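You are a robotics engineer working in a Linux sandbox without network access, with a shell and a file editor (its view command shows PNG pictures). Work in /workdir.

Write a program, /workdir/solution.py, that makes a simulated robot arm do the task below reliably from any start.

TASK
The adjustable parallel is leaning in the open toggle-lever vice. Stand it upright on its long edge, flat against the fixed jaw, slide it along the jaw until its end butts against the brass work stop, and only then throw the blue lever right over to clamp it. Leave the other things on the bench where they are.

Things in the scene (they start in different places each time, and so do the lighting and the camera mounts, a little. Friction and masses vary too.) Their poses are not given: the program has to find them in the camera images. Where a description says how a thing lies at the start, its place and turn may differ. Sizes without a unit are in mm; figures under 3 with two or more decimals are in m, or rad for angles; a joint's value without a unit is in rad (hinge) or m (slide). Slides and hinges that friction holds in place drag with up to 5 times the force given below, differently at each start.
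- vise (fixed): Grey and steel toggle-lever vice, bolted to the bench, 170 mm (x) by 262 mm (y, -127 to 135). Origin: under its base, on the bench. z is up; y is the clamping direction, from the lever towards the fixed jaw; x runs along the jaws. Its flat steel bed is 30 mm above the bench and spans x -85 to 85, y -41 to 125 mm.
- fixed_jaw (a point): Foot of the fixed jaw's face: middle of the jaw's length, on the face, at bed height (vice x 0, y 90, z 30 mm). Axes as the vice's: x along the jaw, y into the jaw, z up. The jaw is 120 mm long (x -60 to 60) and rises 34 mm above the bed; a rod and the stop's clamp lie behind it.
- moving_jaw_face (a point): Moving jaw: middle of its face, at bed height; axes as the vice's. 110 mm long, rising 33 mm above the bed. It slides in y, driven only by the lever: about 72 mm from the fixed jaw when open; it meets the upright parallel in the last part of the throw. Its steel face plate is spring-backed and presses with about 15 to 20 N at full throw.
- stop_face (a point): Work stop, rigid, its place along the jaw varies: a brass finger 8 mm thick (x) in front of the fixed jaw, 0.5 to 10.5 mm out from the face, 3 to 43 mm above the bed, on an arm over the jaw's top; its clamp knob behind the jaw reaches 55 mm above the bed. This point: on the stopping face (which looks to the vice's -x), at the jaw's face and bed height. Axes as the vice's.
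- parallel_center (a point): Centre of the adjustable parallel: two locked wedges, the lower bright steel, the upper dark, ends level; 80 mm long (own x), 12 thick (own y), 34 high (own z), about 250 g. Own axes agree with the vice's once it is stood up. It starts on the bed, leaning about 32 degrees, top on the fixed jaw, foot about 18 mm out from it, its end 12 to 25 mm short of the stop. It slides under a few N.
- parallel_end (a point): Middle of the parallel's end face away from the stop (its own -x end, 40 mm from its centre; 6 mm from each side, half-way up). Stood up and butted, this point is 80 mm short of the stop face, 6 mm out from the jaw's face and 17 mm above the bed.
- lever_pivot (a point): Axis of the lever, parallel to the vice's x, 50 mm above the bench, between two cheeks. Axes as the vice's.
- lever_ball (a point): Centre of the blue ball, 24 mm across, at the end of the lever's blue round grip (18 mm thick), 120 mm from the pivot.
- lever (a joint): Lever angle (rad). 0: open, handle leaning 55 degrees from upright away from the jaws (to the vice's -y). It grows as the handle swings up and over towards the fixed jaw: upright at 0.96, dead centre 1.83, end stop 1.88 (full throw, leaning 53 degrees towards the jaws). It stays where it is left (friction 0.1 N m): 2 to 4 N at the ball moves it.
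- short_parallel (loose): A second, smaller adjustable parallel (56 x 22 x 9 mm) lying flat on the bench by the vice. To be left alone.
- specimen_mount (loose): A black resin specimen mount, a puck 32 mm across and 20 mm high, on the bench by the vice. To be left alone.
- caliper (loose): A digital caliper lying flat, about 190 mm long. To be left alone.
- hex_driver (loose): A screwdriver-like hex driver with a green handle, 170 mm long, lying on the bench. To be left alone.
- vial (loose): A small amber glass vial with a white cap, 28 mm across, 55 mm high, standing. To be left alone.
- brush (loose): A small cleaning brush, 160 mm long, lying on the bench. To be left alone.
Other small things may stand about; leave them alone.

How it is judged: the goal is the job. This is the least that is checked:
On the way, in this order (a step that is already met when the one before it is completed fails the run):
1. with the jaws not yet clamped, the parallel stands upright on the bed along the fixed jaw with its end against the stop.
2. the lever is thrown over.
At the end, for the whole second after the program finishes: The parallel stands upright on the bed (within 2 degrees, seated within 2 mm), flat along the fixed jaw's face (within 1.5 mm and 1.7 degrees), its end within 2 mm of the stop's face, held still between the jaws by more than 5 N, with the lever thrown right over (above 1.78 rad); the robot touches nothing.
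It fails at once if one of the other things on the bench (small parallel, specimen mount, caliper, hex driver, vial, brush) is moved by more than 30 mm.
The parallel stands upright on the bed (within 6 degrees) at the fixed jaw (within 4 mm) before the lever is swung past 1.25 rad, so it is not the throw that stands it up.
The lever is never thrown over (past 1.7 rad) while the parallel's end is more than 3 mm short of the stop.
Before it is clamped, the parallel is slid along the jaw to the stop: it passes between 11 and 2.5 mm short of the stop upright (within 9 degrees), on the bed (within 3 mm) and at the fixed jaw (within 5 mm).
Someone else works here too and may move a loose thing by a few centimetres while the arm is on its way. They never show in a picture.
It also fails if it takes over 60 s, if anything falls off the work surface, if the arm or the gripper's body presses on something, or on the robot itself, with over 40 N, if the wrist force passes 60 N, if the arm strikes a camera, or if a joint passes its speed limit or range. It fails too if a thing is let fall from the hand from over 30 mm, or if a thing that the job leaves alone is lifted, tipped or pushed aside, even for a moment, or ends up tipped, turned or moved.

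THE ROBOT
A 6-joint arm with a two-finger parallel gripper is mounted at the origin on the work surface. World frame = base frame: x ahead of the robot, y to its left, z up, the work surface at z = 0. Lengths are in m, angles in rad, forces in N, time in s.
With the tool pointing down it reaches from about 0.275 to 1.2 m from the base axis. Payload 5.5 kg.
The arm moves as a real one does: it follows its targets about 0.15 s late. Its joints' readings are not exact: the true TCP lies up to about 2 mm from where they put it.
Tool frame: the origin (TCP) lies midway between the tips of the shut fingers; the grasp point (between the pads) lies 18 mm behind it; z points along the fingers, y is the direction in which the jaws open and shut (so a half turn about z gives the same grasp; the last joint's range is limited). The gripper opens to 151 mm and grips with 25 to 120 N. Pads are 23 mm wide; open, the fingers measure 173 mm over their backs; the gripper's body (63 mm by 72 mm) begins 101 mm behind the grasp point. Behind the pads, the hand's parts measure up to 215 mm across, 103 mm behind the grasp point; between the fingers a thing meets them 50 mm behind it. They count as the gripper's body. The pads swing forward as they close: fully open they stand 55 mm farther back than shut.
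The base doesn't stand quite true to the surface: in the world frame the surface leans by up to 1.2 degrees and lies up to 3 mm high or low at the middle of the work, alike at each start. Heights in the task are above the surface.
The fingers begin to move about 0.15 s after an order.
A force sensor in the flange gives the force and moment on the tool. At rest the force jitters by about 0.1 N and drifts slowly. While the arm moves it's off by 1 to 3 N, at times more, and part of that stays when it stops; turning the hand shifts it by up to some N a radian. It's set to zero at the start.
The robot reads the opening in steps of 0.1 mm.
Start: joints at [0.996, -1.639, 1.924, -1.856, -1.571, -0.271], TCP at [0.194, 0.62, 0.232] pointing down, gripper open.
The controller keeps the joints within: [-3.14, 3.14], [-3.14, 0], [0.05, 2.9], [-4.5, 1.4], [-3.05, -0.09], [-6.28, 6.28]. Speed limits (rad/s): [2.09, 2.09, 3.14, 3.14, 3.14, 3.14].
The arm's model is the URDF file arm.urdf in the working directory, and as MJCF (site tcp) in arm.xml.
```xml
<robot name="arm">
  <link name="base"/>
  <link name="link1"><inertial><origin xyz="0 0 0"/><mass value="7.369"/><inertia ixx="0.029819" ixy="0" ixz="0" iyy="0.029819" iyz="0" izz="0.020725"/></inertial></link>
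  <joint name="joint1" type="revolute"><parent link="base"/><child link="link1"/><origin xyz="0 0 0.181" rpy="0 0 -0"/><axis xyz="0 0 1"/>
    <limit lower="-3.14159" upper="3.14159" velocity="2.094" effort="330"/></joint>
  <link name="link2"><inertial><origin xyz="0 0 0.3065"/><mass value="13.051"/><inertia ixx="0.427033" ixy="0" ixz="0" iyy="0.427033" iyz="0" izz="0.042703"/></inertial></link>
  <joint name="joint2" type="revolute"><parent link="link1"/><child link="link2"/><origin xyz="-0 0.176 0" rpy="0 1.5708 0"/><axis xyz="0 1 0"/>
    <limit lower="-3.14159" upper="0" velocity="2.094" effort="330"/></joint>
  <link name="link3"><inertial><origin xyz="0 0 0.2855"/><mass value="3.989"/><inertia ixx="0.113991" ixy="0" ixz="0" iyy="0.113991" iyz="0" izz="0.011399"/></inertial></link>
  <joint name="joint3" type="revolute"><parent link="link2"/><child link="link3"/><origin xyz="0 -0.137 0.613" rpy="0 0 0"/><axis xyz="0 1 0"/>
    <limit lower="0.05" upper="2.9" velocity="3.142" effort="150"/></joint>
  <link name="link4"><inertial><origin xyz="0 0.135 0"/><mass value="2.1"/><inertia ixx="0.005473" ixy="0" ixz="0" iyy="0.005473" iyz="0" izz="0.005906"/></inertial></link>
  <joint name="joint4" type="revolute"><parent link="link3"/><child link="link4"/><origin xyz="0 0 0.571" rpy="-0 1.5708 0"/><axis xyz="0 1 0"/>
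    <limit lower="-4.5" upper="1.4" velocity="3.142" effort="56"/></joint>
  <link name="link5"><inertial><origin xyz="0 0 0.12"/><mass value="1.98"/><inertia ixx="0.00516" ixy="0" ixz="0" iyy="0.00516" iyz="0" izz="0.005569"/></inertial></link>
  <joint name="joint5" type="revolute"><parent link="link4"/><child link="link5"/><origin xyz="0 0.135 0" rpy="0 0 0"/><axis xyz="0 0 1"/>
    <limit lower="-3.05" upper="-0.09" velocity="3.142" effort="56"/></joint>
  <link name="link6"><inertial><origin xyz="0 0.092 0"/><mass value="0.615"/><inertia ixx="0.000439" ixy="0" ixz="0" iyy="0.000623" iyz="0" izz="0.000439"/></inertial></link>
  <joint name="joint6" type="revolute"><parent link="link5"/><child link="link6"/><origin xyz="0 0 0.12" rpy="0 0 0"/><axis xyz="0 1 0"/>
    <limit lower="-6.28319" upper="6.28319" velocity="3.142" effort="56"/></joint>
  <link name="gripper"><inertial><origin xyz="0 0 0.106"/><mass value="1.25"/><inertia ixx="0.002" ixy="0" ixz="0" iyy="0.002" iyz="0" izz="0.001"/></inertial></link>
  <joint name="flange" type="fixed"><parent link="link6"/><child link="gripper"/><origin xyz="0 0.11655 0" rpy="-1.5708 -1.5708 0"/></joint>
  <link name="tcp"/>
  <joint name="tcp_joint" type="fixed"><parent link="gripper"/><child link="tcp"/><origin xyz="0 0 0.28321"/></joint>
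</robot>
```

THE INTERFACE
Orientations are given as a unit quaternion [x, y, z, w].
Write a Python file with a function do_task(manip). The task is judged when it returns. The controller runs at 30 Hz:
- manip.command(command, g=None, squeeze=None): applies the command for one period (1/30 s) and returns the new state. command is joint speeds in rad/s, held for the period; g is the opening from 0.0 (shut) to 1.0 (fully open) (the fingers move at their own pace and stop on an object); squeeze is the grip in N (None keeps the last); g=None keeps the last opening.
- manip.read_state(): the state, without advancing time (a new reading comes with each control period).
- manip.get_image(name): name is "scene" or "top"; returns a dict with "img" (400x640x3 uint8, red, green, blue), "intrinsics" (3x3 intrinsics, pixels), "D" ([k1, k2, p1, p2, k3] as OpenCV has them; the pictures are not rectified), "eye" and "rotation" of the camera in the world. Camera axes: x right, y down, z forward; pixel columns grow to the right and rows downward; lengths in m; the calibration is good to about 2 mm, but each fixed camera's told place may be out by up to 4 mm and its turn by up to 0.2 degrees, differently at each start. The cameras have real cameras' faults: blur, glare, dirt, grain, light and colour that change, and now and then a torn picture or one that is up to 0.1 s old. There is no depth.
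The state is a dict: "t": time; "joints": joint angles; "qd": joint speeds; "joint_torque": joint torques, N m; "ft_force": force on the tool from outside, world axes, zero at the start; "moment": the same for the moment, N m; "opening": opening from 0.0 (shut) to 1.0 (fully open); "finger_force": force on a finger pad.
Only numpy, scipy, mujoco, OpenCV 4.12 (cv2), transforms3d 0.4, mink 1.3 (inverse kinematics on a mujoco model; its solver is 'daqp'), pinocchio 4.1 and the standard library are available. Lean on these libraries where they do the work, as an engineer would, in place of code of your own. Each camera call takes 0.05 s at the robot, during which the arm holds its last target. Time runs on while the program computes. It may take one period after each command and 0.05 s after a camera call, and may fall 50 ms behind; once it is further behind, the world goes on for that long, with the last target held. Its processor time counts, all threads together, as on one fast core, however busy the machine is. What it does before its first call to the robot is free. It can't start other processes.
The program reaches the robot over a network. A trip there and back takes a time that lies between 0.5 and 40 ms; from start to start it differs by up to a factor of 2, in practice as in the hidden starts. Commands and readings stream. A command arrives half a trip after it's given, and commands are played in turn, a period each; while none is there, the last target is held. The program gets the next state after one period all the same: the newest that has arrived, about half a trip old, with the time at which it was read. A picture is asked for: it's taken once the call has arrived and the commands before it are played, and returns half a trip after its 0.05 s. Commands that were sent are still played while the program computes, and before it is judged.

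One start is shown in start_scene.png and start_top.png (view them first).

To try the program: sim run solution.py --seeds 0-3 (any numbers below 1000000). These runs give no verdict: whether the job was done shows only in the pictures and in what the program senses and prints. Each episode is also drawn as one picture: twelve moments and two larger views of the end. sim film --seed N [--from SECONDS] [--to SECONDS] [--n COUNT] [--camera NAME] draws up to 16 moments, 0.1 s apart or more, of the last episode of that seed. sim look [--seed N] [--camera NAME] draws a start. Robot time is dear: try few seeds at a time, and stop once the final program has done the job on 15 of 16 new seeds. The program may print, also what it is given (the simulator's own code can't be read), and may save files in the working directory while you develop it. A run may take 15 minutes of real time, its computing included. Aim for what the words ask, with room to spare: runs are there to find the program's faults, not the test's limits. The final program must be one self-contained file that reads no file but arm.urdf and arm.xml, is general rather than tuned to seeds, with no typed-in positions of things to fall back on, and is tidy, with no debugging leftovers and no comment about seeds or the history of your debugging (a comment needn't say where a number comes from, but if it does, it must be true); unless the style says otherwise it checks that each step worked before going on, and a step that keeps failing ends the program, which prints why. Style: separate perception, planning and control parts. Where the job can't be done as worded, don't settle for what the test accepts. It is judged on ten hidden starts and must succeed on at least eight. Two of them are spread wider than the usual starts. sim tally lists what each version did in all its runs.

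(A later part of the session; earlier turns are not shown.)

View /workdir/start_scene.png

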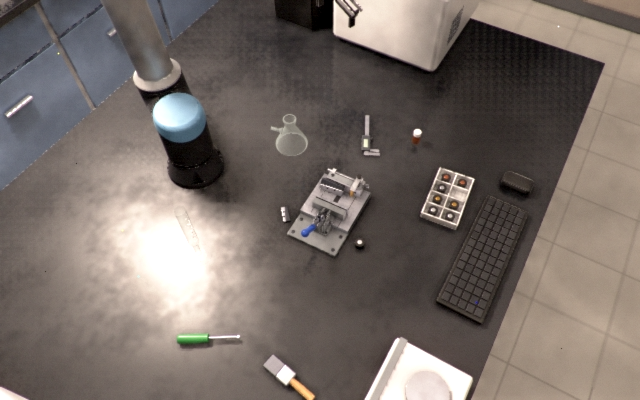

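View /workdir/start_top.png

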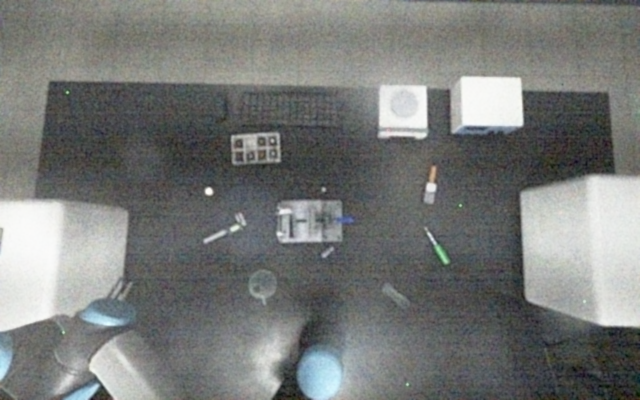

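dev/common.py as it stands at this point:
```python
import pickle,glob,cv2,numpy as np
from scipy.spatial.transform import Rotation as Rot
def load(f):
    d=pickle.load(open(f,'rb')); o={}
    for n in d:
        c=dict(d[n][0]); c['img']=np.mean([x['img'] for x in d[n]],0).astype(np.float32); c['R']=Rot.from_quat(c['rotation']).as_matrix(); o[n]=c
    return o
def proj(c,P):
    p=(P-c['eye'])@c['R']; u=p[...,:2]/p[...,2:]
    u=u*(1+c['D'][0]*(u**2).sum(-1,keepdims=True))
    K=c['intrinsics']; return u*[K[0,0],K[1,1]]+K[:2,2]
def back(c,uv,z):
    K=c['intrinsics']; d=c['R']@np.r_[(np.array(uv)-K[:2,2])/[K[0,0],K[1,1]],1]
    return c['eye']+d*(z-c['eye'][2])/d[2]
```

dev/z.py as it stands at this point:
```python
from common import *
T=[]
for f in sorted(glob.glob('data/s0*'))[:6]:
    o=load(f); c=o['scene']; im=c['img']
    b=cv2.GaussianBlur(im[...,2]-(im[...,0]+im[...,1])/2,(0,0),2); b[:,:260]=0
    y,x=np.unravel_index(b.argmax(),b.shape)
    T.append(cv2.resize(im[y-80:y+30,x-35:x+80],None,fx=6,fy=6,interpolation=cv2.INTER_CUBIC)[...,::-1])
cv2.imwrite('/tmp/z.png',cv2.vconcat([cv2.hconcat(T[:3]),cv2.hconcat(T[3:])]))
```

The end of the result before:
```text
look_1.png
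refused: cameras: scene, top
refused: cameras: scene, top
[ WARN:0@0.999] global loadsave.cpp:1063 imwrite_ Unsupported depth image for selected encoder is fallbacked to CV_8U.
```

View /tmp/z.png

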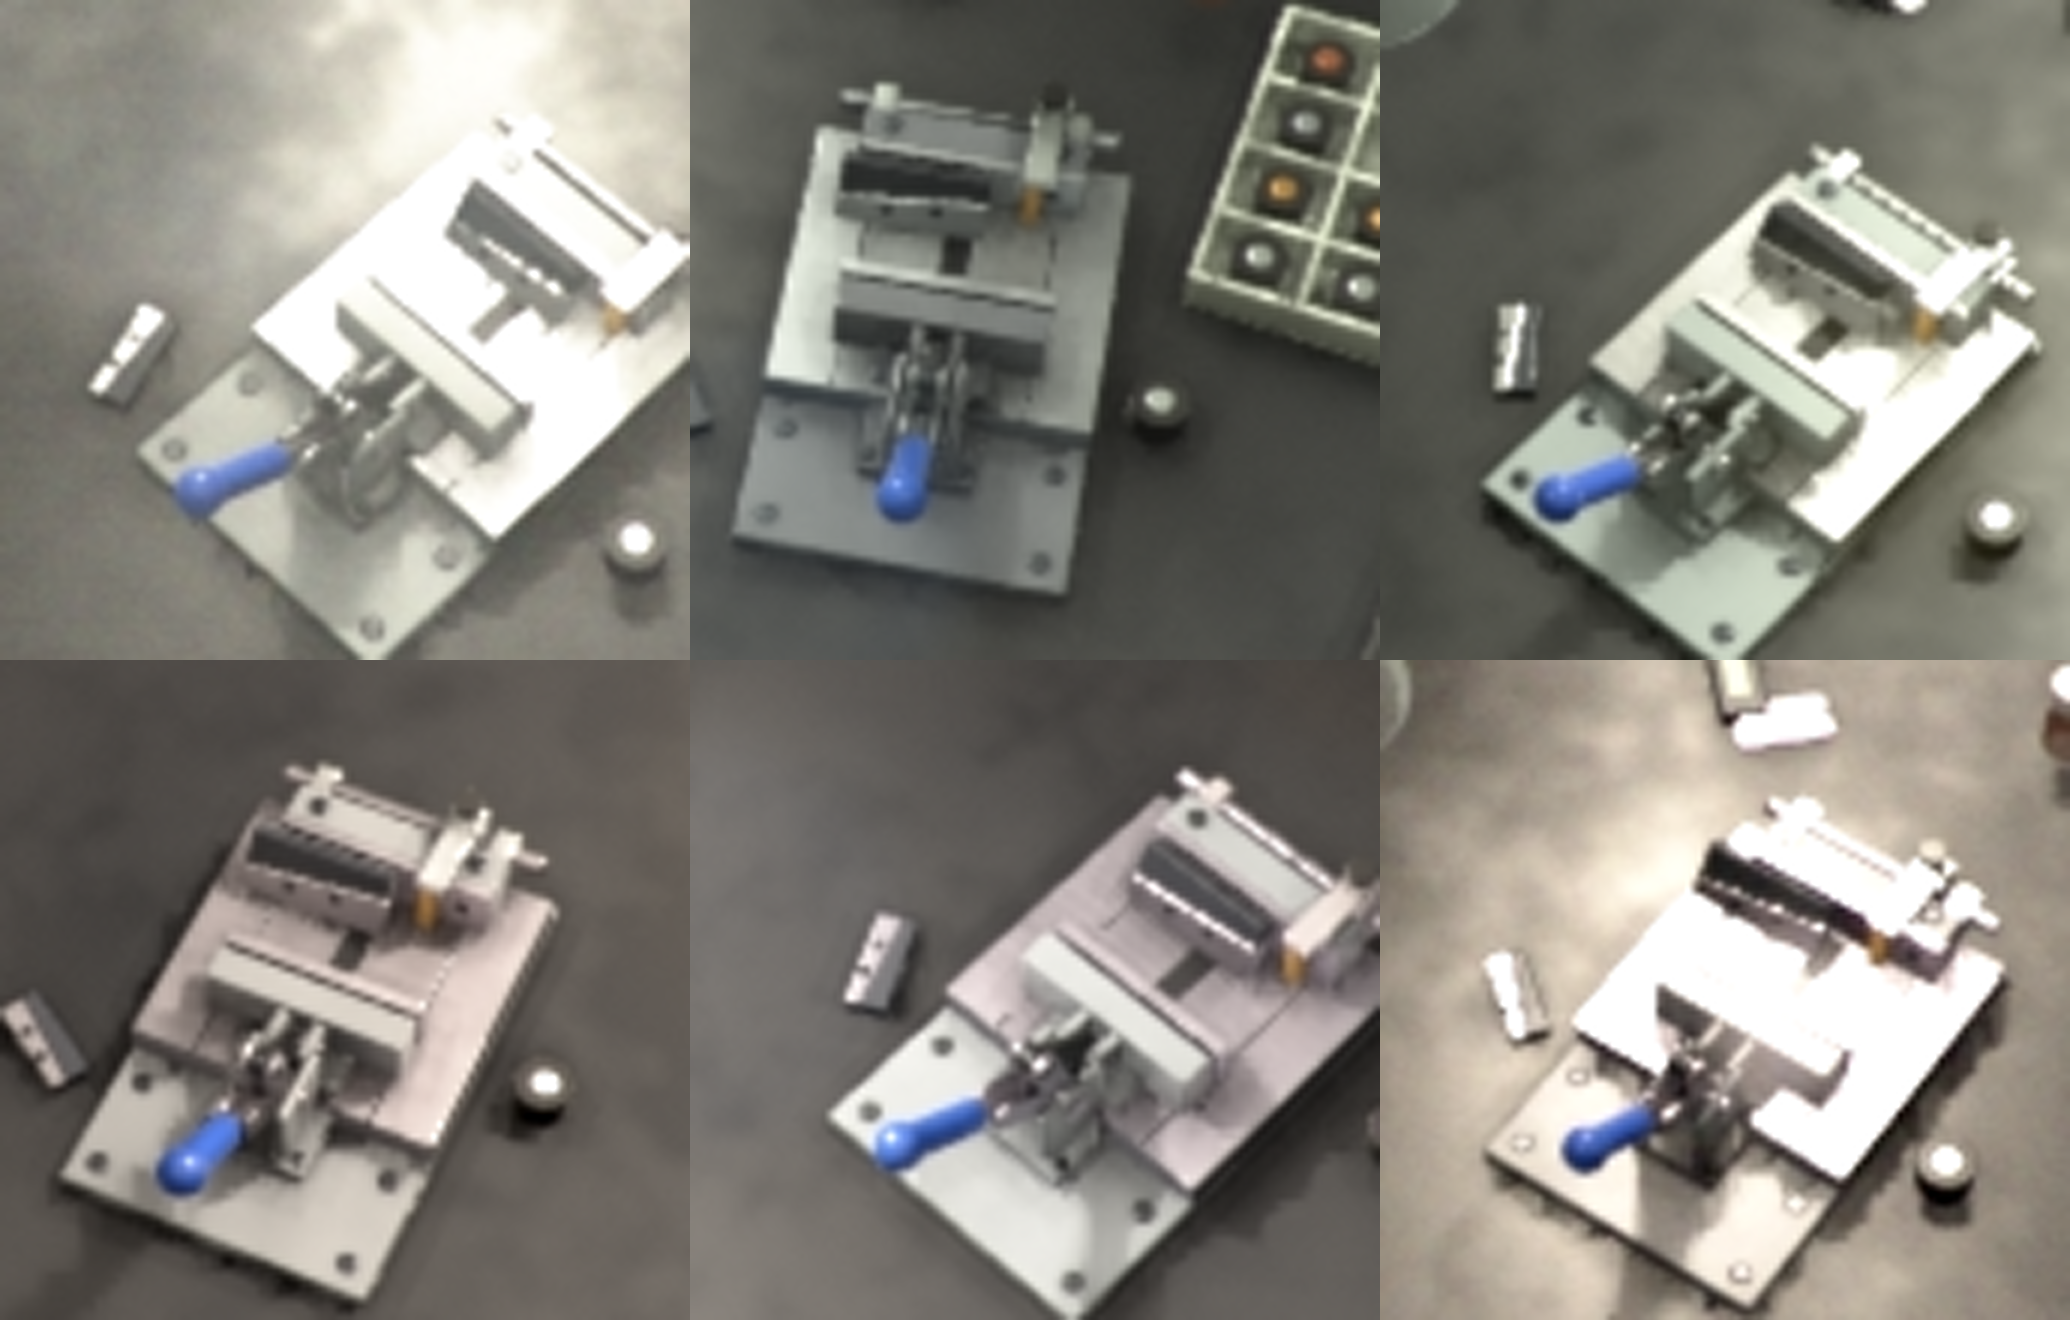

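```bash
cd /workdir; cat > dev/fit0.py <<'E'
from common import *
from scipy.ndimage import map_coordinates as mc
from scipy.optimize import minimize
def edges(hb=12):
    E=[((-85,-41,30),(-85,125,30)),((85,-41,30),(85,125,30)),((-85,-41,30),(-30,-41,30)),((30,-41,30),(85,-41,30)),
       ((-85,-127,hb),(85,-127,hb)),((-85,-127,hb),(-85,-55,hb)),((85,-127,hb),(85,-45,hb)),((65,125,30),(85,125,30))]
    E=np.array(E)/1000
    return E[:,None,0]+np.linspace(0.05,.95,16)[None,:,None]*(E[:,None,1]-E[:,None,0])
def W(p,P):
    return P@Rot.from_euler('z',p[2]).as_matrix().T+[p[0],p[1],0]
def score(c,p,P):
    uv=proj(c,W(p,P)); t=uv[:,-1]-uv[:,0]; L=np.linalg.norm(t,axis=1); t/=L[:,None]
    g=[mc(G,[uv[...,1],uv[...,0]],order=1) for G in c['G']]
    d=g[0]*t[:,None,1]-g[1]*t[:,None,0]
    return (np.sqrt(abs(d.mean(1)))*L).sum()
res={}
for f in sorted(glob.glob('data/s0*')):
    o=load(f); c=o['scene']; im=c['img']
    b=cv2.GaussianBlur(im[...,2]-(im[...,0]+im[...,1])/2,(0,0),2); b[:,:260]=0
    y,x=np.unravel_index(b.argmax(),b.shape); B=back(c,(x,y),.115)
    for n in o:
        g=cv2.GaussianBlur(np.log(o[n]['img'].mean(2)+20),(0,0),1.0); o[n]['G']=np.gradient(g)[::-1]
    P=edges(); best=[]
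    for a in np.radians(np.arange(-40,40,2)):
        for L in np.arange(.12,.18,.004):
          for s in [-.005,0,.005]:
            p=[B[0]-L*np.sin(a)+s,B[1]+L*np.cos(a),a]; best.append((score(c,p,P),p))
    p=max(best)[1]; r={}
    for n in o:
        S=np.array([.001,.001,.01])
        q=minimize(lambda d:-score(o[n],p+d*S,P),np.zeros(3),method='Nelder-Mead',options=dict(initial_simplex=np.r_[np.zeros((1,3)),2*np.eye(3)],xatol=.02,fatol=1)).x*S+p
        r[n]=q
    print(f,r['scene'].round(3),((r['top']-r['scene'])*[1000,1000,57.3]).round(1)); res[f]=r
pickle.dump(res,open('data/fit0.pk','wb'))
E
cat > dev/ortho.py <<'E'
from common import *
res=pickle.load(open('data/fit0.pk','rb'))
D={f:load(f) for f in res}
def ortho(n,z):
    X,Y=np.meshgrid(np.arange(-100,100,1/3),np.arange(160,-190,-1/3)); P=np.dstack([X,Y,X*0+z])/1000; A=[]
    for f in res:
        p=res[f][n]; uv=proj(D[f][n],P@Rot.from_euler('z',p[2]).as_matrix().T+[p[0],p[1],0]).astype(np.float32)
        A.append(cv2.remap(D[f][n]['img'],uv[...,0],uv[...,1],cv2.INTER_CUBIC))
    A=np.clip(np.mean(A,0),0,255).astype(np.uint8)[...,::-1].copy()
    for y in range(-180,161,20):
        r=(160-y)*3; cv2.line(A,(0,r),(20,r),(0,255,255)); cv2.putText(A,str(y),(0,r),0,.4,(0,255,255))
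        for x in range(-80,81,20): cv2.circle(A,((x+100)*3,r),1,(0,0,255),-1)
    return A
cv2.imwrite('/tmp/z.png',cv2.hconcat([ortho('scene',12),ortho('scene',30),ortho('scene',64)]))
cv2.imwrite('/tmp/z2.png',cv2.hconcat([ortho('top',30),ortho('top',64),ortho('scene',119)]))
E
python dev/fit0.py; python dev/ortho.py
```

View /tmp/z.png

View /tmp/z2.png

```text
data/s000.pkl [ 0.588 -0.056 -0.298] [ 7.  -0.8  0.3]
data/s001.pkl [0.652 0.094 0.266] [-6.2  8.   0.2]
data/s002.pkl [ 0.577  0.071 -0.249] [ 4.  -3.   0.1]
data/s003.pkl [0.576 0.021 0.05 ] [-1.   1.2 -0.1]
data/s004.pkl [ 0.583 -0.016 -0.255] [ 0.3 -1.8 -0.3]
data/s005.pkl [ 0.574  0.123 -0.133] [-1.   3.2  0.1]
data/s006.pkl [ 0.662 -0.11  -0.076] [-4.5 -0.8  0.1]
data/s007.pkl [ 0.517  0.158 -0.165] [-0.6 -2.9  0. ]
data/s008.pkl [0.532 0.071 0.163] [-7.7  5.5  0.2]
data/s009.pkl [ 0.654 -0.053  0.164] [ 4.5 -2.   0.1]
data/s010.pkl [ 0.668 -0.06  -0.22 ] [-5.8 -2.7  0.1]
data/s011.pkl [ 0.527  0.107 -0.285] [-1.7  1.8 -0.3]
data/s012.pkl [ 0.512 -0.011 -0.194] [-6.   6.1  0.2]
data/s013.pkl [ 0.587 -0.031 -0.149] [1.1 2.7 0.1]
data/s014.pkl [ 0.514 -0.076  0.216] [-1.7 -0.4  0.1]
data/s015.pkl [ 0.573  0.036 -0.27 ] [-3.3  1.6 -0.2]
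```

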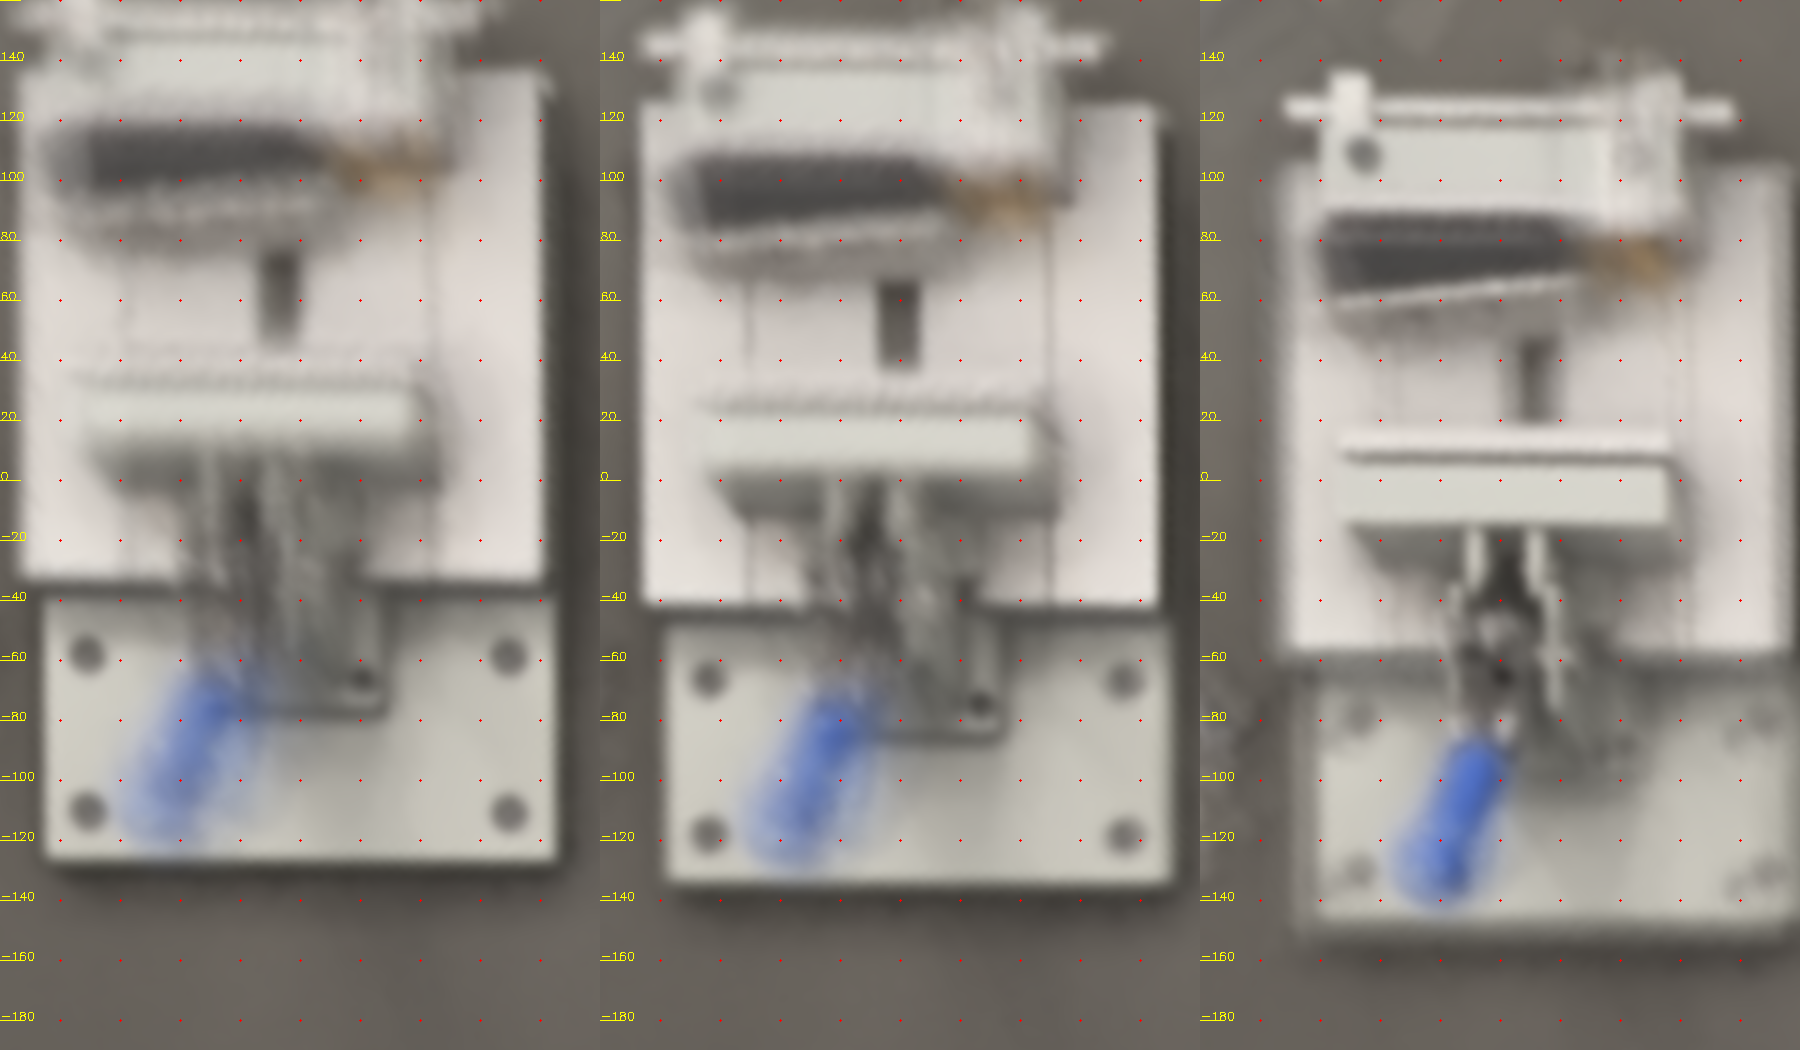

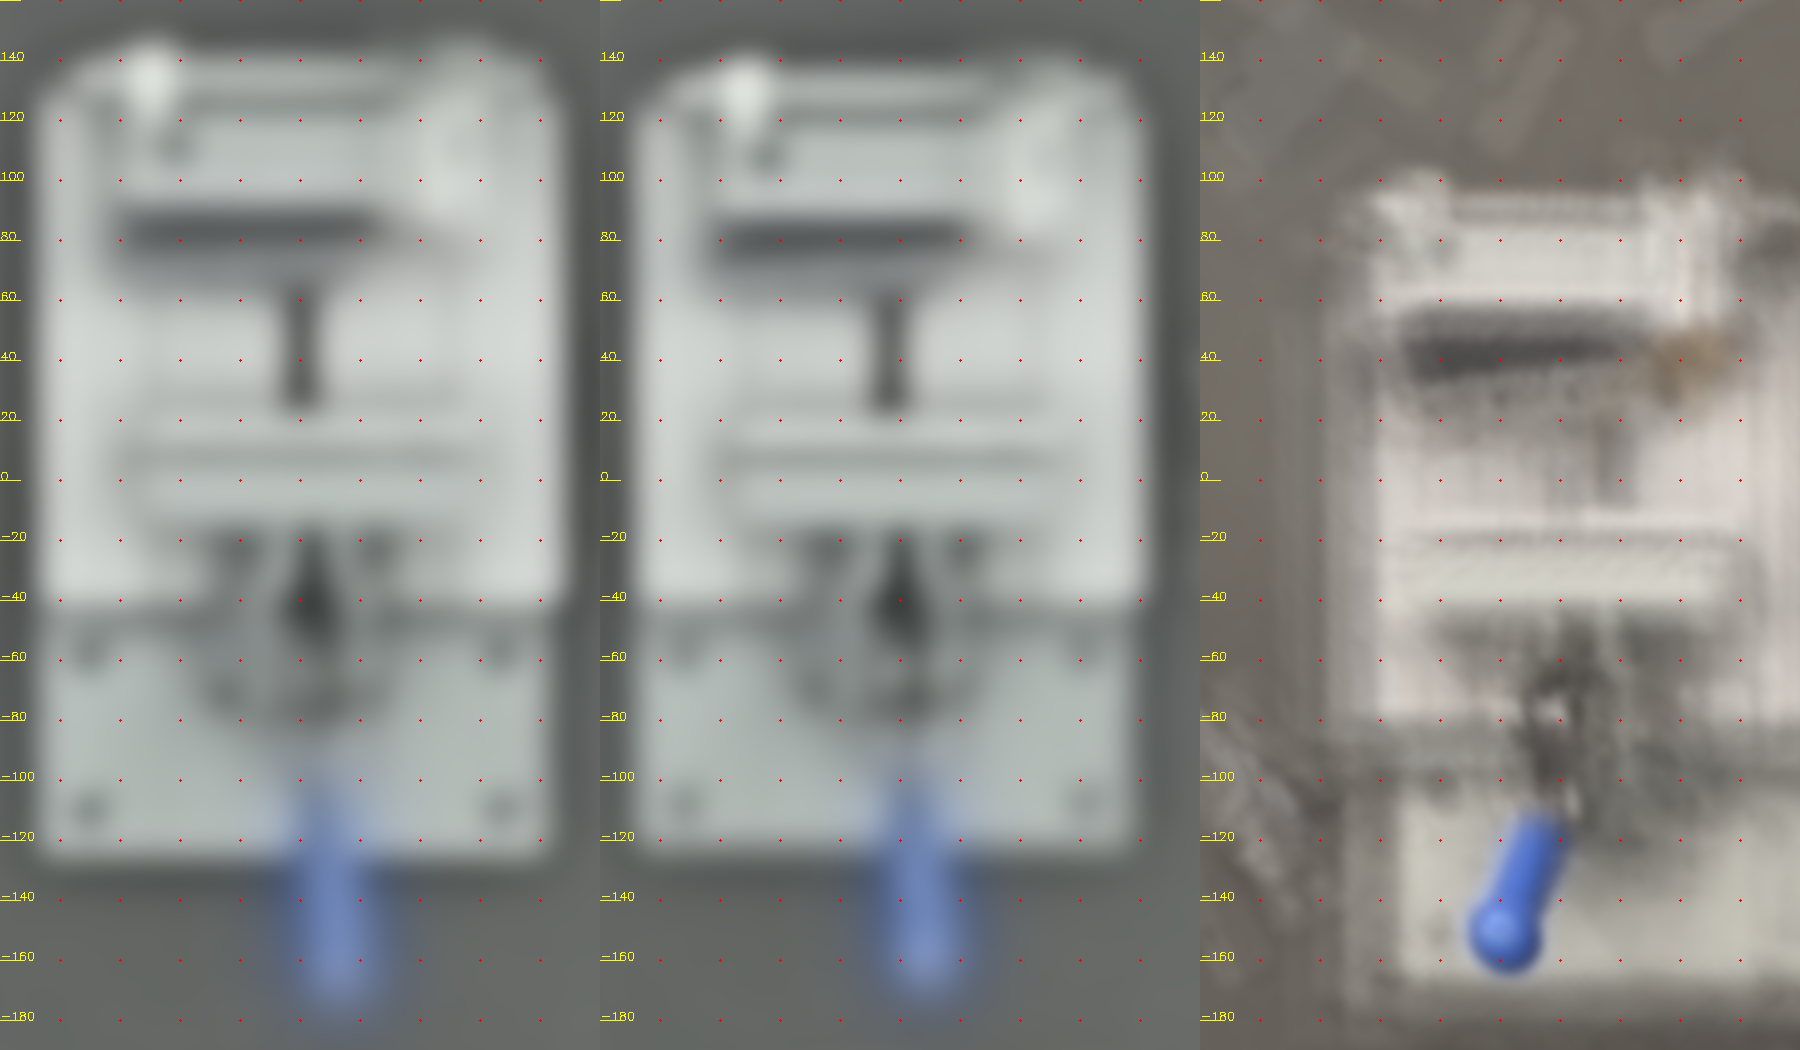

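```bash
cd /workdir; cat > dev/p1_head.py <<'E'
"""Stand an adjustable parallel up in a toggle-lever vice, butt it against the stop and clamp it.

The cameras find the vice, the parallel and the stop to a few millimetres. The shut fingers then
do the whole job by pushing, and the wrist force sensor supplies the last millimetres.

Parts: geometry (known sizes), perception (pictures), control (arm), planning (steps and checks).
"""
import os
from dataclasses import dataclass

import cv2
import mujoco
import numpy as np
from scipy.ndimage import gaussian_filter1d, map_coordinates
from scipy.optimize import minimize
from scipy.spatial.transform import Rotation

MM = 1e-3
X, Y, Z = np.eye(3)


class StepFailed(Exception):
    """A step could not be done, or could not be confirmed."""


# ======================================================================================
# Geometry, in the vice's own frame
# ======================================================================================

BED_Z = 30 * MM
JAW_Y = 90 * MM
JAW_HEIGHT = 34 * MM
OPEN_JAW_Y = 18 * MM
STOP_THICKNESS = 8 * MM
PART_LENGTH, PART_THICKNESS, PART_HEIGHT = 80 * MM, 12 * MM, 34 * MM
PART_LEAN = np.radians(32)
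PIVOT = np.array([0, -54, 50]) * MM  # y measured in pictures of the vice
LEVER_LENGTH, BALL_RADIUS = 120 * MM, 12 * MM
LEVER_UPRIGHT, LEVER_DEAD_CENTRE, LEVER_END = 0.96, 1.83, 1.88
FINGER_HALF_X, FINGER_HALF_Y = 11 * MM, 11.5 * MM  # shut fingers, opening direction along the jaw

# Straight edges that show whatever the parallel and the stop do. The height of the base plate
# and the back of the moving jaw are measured in pictures of the vice.
VICE_EDGES = MM * np.array([
    [(-85, -41, 30), (-85, 42, 30)], [(-85, 42, 30), (-85, 125, 30)],
    [(85, -41, 30), (85, 42, 30)], [(85, 42, 30), (85, 125, 30)],
    [(-85, -41, 30), (-40, -41, 30)], [(35, -41, 30), (85, -41, 30)],
    [(-85, -127, 13), (-20, -127, 13)], [(20, -127, 13), (85, -127, 13)],
    [(-85, -127, 13), (-85, -55, 13)], [(85, -127, 13), (85, -45, 13)],
    [(68, 125, 30), (85, 125, 30)],
    [(-55, -14, 63), (-20, -14, 63)], [(20, -14, 63), (55, -14, 63)],
])


def lever_point(angle, radius=LEVER_LENGTH):
    """Point(s) on the lever's centre line."""
    lean = np.asarray(angle)[..., None] - LEVER_UPRIGHT
    return PIVOT + radius * (np.sin(lean) * Y + np.cos(lean) * Z)


@dataclass
class Frame:
    """A level frame in the world."""
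    origin: np.ndarray
    yaw: float

    @property
    def axes(self):
        return Rotation.from_euler("z", self.yaw).as_matrix()

    def to_world(self, points):
        return points @ self.axes.T + self.origin

    def from_world(self, points):
        return (points - self.origin) @ self.axes


E
cat > dev/p2_see.py <<'E'
# ======================================================================================
# Perception
# ======================================================================================

class View:
    """Several pictures from one camera, merged to get rid of grain and torn frames."""

    def __init__(self, shots):
        stack = np.sort(np.array([shot["img"] for shot in shots]), axis=0)
        self.image = stack[1:-1].mean(axis=0, dtype=np.float32)
        self.K = np.array(shots[0]["intrinsics"], float)
        self.D = np.array(shots[0]["D"], float)
        self.eye = np.array(shots[0]["eye"], float)
        self.R = Rotation.from_quat(shots[0]["rotation"]).as_matrix()
        red, green, blue = np.log(self.image + 20).transpose(2, 0, 1)
        self.brightness = (red + green + blue) / 3
        self.blueness = blue - (red + green) / 2
        self.brassness = red - blue

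    @classmethod
    def capture(cls, manip, name, count=5):
        return cls([manip.get_image(name) for _ in range(count)])

    def project(self, points):
        local = (points - self.eye) @ self.R
        x, y = local[..., 0] / local[..., 2], local[..., 1] / local[..., 2]
        k1, k2, p1, p2, k3 = self.D
        r2 = x * x + y * y
        radial = 1 + r2 * (k1 + r2 * (k2 + r2 * k3))
        u = x * radial + 2 * p1 * x * y + p2 * (r2 + 2 * x * x)
        v = y * radial + 2 * p2 * x * y + p1 * (r2 + 2 * y * y)
        return np.stack([u, v], axis=-1) * np.diag(self.K)[:2] + self.K[:2, 2]

    def point_at_height(self, pixel, height):
        x, y = cv2.undistortPoints(np.array([[pixel]], float), self.K, self.D)[0, 0]
        ray = self.R @ [x, y, 1]
        return self.eye + ray * (height - self.eye[2]) / ray[2]

    def sample(self, channel, points):
        return lookup(channel, self.project(points))


def lookup(channel, pixels):
    return map_coordinates(channel, [pixels[..., 1], pixels[..., 0]], order=1, mode="nearest")


class EdgeMatch:
    """Scores poses (x, y, yaw) of the vice by the contrast across its edges in one view."""

    def __init__(self, view, blur, samples):
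        self.view = view
        self.d_row, self.d_col = np.gradient(cv2.GaussianBlur(view.brightness, (0, 0), blur))
        share = (np.arange(samples)[:, None] + 0.5) / samples
        self.points = VICE_EDGES[:, :1] * (1 - share) + VICE_EDGES[:, 1:] * share
        lengths = np.linalg.norm(VICE_EDGES[:, 1] - VICE_EDGES[:, 0], axis=1)
        self.weights = lengths / lengths.sum()

    def score(self, poses):
        x, y, yaw = np.atleast_2d(poses).T[:, :, None, None]
        px, py, pz = self.points.transpose(2, 0, 1)
        cos, sin = np.cos(yaw), np.sin(yaw)
        world = np.stack([x + cos * px - sin * py, y + sin * px + cos * py, pz + 0 * x], axis=-1)
        pixels = self.view.project(world)
        along = pixels[:, :, -1] - pixels[:, :, 0]
        along /= np.linalg.norm(along, axis=-1, keepdims=True)
        across = (lookup(self.d_col, pixels).mean(axis=-1) * along[..., 1]
                  - lookup(self.d_row, pixels).mean(axis=-1) * along[..., 0])
        return np.sqrt(np.abs(across)) @ self.weights

    def refine(self, pose):
        """Best pose near the given one: a grid of shifts, then a local search."""
        shifts = np.arange(-12, 13, 3) * MM
        grid = pose + np.array([(dx, dy, 0) for dx in shifts for dy in shifts])
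        start = grid[self.score(grid).argmax()]
        unit = np.array([MM, MM, 0.01])
        simplex = np.vstack([np.zeros(3), 2 * np.eye(3)])
        best = minimize(lambda step: -self.score(start + step * unit)[0], np.zeros(3),
                        method="Nelder-Mead",
                        options={"initial_simplex": simplex, "xatol": 0.05, "fatol": 1.0})
        return start + best.x * unit


def blue_spots(view, count):
    """Pixel positions of the bluest handle-sized spots, best first."""
    smooth = cv2.GaussianBlur(view.blueness, (0, 0), 1.2)
    spots = cv2.morphologyEx(smooth, cv2.MORPH_TOPHAT, np.ones((15, 15), np.uint8))
    found = []
    for _ in range(count):
        _, peak, _, (col, row) = cv2.minMaxLoc(spots)
        _, labels, _, centres = cv2.connectedComponentsWithStats((spots >= peak / 2).astype(np.uint8))
        found.append(centres[labels[row, col]])
        spots[labels == labels[row, col]] = 0
        cv2.circle(spots, (col, row), 15, 0, -1)
    return found


def locate_vice(scene, top):
    """The vice's frame as each of the two cameras sees it.

    Every blue spot is tried as the open lever's handle, with the vice at every turn about it.
    """
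    handle = lever_point(0.0, 0.85 * LEVER_LENGTH)
    yaws = np.radians(np.arange(-180, 180, 3))
    offsets = Rotation.from_euler("z", yaws[:, None]).apply(handle)
    poses = np.vstack([
        np.column_stack([(view.point_at_height(spot, handle[2]) - offsets)[:, :2], yaws])
        for view in (scene, top) for spot in blue_spots(view, 3)])
    rough = sum(EdgeMatch(view, 2.0, 6).score(poses) for view in (scene, top))
    in_scene = EdgeMatch(scene, 0.9, 12).refine(poses[rough.argmax()])
    in_top = EdgeMatch(top, 0.9, 12).refine(in_scene)
    apart = in_top - in_scene
    if np.hypot(*apart[:2]) > 18 * MM or abs(apart[2]) > np.radians(2):
        raise StepFailed("the two cameras do not agree on where the vice is")
    return [Frame(np.array([x, y, 0.0]), yaw) for x, y, yaw in (in_scene, in_top)]


def profile_along_jaw(view, channel, vice, xs, section):
    """Mean of a channel over the (y, z) points of a cross-section, for each x along the jaw."""
    points = np.array([(0, y, z) for y, z in section]) + xs[:, None, None] * X
    return view.sample(channel, vice.to_world(points)).mean(axis=1)


def locate_stop(view, vice):
    """x of the stopping face, from the colour of the brass finger."""
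    xs = np.arange(-40, 85, 0.5) * MM
    section = [(JAW_Y - 6 * MM, BED_Z + z * MM) for z in range(8, 36, 3)]
    brass = profile_along_jaw(view, view.brassness, vice, xs, section)
    brass = gaussian_filter1d(brass - np.median(brass), 4)
    if brass.max() < 0.08:
        raise StepFailed("the brass stop is not to be seen")
    return xs[brass.argmax()] - STOP_THICKNESS / 2


def locate_part_end(view, vice, stop_x, lean):
    """x of the parallel's free end, from the dark upper wedge of its front face."""
    step = 0.5 * MM
    xs = np.arange(stop_x - PART_LENGTH - 70 * MM, stop_x, step)
    up = np.array([np.sin(lean), np.cos(lean)])
    out = np.array([-np.cos(lean), np.sin(lean)])
    foot = np.array([JAW_Y - PART_HEIGHT * np.sin(lean), BED_Z]) + PART_THICKNESS * out
    section = [foot + up * height * MM for height in (23, 26, 29, 32)]
    shade = profile_along_jaw(view, view.brightness, vice, xs, section)
    length, rim = round(PART_LENGTH / step), round(5 * MM / step)
    starts = np.arange(rim, len(xs) - length)
    contrast = [shade[i - rim:i].mean() - shade[i:i + rim].mean()
                + shade[i - rim:i].mean() - shade[i:i + length].mean()
                + shade[i + length:i + length + rim].mean() - shade[i:i + length].mean()
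                for i in starts]
    if max(contrast) < 0.3:
        raise StepFailed("the parallel is not to be seen at the fixed jaw")
    return xs[starts[np.argmax(contrast)]]


def locate_lever(view, vice):
    """The lever's angle, from where on its arc the blue handle is."""
    angles = np.arange(-0.3, LEVER_END + 0.3, 0.01)
    handle = np.stack([lever_point(angles, r * MM) for r in range(80, 126, 5)], axis=1)
    blue = view.sample(view.blueness, vice.to_world(handle)).mean(axis=1)
    blue -= np.median(blue)
    if blue.max() < 0.12:
        raise StepFailed("the blue lever is not to be seen")
    return np.average(angles, weights=np.clip(blue - blue.max() / 2, 0, None))


E
cat > dev/testp.py <<'E'
import pickle,glob,time,sys
exec(open('dev/p1_head.py').read()+open('dev/p2_see.py').read())
T=[]
for f in sorted(glob.glob('data/s*.pkl')):
    d=pickle.load(open(f,'rb')); t=time.process_time()
    s,tp=View(d['scene'][:5]),View(d['top'][:5]); t1=time.process_time()-t
    try:
        a,b=locate_vice(s,tp); sx=locate_stop(s,a); e=locate_part_end(s,a,sx,PART_LEAN); l=locate_lever(s,a);l2=locate_lever(tp,b)
    except StepFailed as x: print(f,x); continue
    print(f,a.origin.round(4),round(a.yaw,3),((b.origin-a.origin)*1e3).round(1),'%.2f stop %.1f end %.1f gap %.1f lever %.3f %.3f  t %.2f %.2f'%(np.degrees(b.yaw-a.yaw),sx*1e3,e*1e3,(sx-e)*1e3-80,l,l2,t1,time.process_time()-t))
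    c=s.project(a.to_world(np.array([0,10,40])*MM)).astype(int)-55
    im=cv2.resize(s.image[c[1]:c[1]+110,c[0]:c[0]+110],None,fx=4.5,fy=4.5,interpolation=cv2.INTER_CUBIC).clip(0,255).astype(np.uint8)[...,::-1].copy()
    def L(p,q,col): 
        u=((s.project(a.to_world(np.array([p,q])))-c+.5)*4.5-.5).round().astype(int); cv2.line(im,tuple(u[0]),tuple(u[1]),col,1)
    for p,q in VICE_EDGES: L(p,q,(0,255,0))
    L([sx,.0795,.033],[sx,.0795,.073],(255,0,0))
    for x in (e,e+.08): L([x,.0618,.0364],[x,.0798,.0652],(0,0,255))
    T.append(im)
T=T[-16:]
while len(T)%4: T.append(T[0]*0)
cv2.imwrite('/tmp/z.png',cv2.vconcat([cv2.hconcat(T[i:i+4]) for i in range(0,len(T),4)]))
E
python dev/testp.py
```

View /tmp/z.png

```text
data/s000.pkl [ 0.5884 -0.0559  0.    ] -0.294 [ 7.  -0.6  0. ] 0.12 stop 46.0 end -50.0 gap 16.0 lever 0.000 0.080  t 0.16 0.34
data/s001.pkl [0.6526 0.0938 0.    ] 0.267 [-5.8  8.5  0. ] 0.24 stop 30.5 end -66.0 gap 16.5 lever 0.020 0.055  t 0.15 0.33
data/s002.pkl [0.5769 0.0706 0.    ] -0.247 [ 3.7 -3.   0. ] 0.10 stop 39.0 end -61.5 gap 20.5 lever -0.006 0.038  t 0.15 0.34
data/s003.pkl [0.5757 0.0211 0.    ] 0.051 [-1.   1.6  0. ] -0.16 stop 24.0 end -70.0 gap 14.0 lever 0.016 0.034  t 0.15 0.33
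data/s004.pkl [ 0.5826 -0.0161  0.    ] -0.253 [ 0.4 -1.6  0. ] -0.42 stop 40.0 end -54.0 gap 14.0 lever -0.018 0.051  t 0.13 0.29
data/s005.pkl [0.5738 0.1229 0.    ] -0.135 [-0.9  3.4  0. ] 0.36 stop 22.5 end -81.0 gap 23.5 lever -0.020 0.071  t 0.13 0.31
data/s006.pkl [ 0.6616 -0.1108  0.    ] -0.075 [-4.2 -0.2  0. ] 0.04 stop 49.0 end -46.0 gap 15.0 lever -0.008 0.082  t 0.16 0.35
data/s007.pkl [0.5173 0.1575 0.    ] -0.162 [-0.5 -2.3  0. ] 0.05 stop 31.5 end -63.0 gap 14.5 lever 0.005 0.028  t 0.15 0.36
data/s008.pkl [0.5316 0.0707 0.    ] 0.169 [-7.6  6.   0. ] -0.23 stop 45.5 end -56.5 gap 22.0 lever -0.024 0.056  t 0.15 0.34
data/s009.pkl [ 0.6537 -0.0531  0.    ] 0.163 [ 4.7 -2.   0. ] 0.29 stop 41.5 end -60.0 gap 21.5 lever 0.001 0.065  t 0.17 0.36
data/s010.pkl [ 0.6685 -0.0601  0.    ] -0.213 [-5.9 -2.1  0. ] -0.20 stop 35.5 end -62.0 gap 17.5 lever -0.009 0.074  t 0.19 0.39
data/s011.pkl [0.5274 0.1069 0.    ] -0.282 [-2.   1.7  0. ] -0.47 stop 28.0 end -63.5 gap 11.5 lever 0.004 0.044  t 0.13 0.29
data/s012.pkl [ 0.5115 -0.0117  0.    ] -0.189 [-5.9  7.   0. ] -0.11 stop 33.0 end -60.0 gap 13.0 lever 0.006 0.046  t 0.17 0.34
data/s013.pkl [ 0.5867 -0.0314  0.    ] -0.147 [1.1 3.1 0. ] 0.12 stop 23.5 end -66.5 gap 10.0 lever -0.017 0.056  t 0.15 0.32
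data/s014.pkl [ 0.5141 -0.0759  0.    ] 0.217 [-1.4 -0.5  0. ] 0.18 stop 39.0 end -65.0 gap 24.0 lever 0.016 0.083  t 0.14 0.31
data/s015.pkl [0.5734 0.0358 0.    ] -0.271 [-3.2  2.1  0. ] -0.09 stop 39.5 end -60.0 gap 19.5 lever -0.003 0.028  t 0.15 0.32
```

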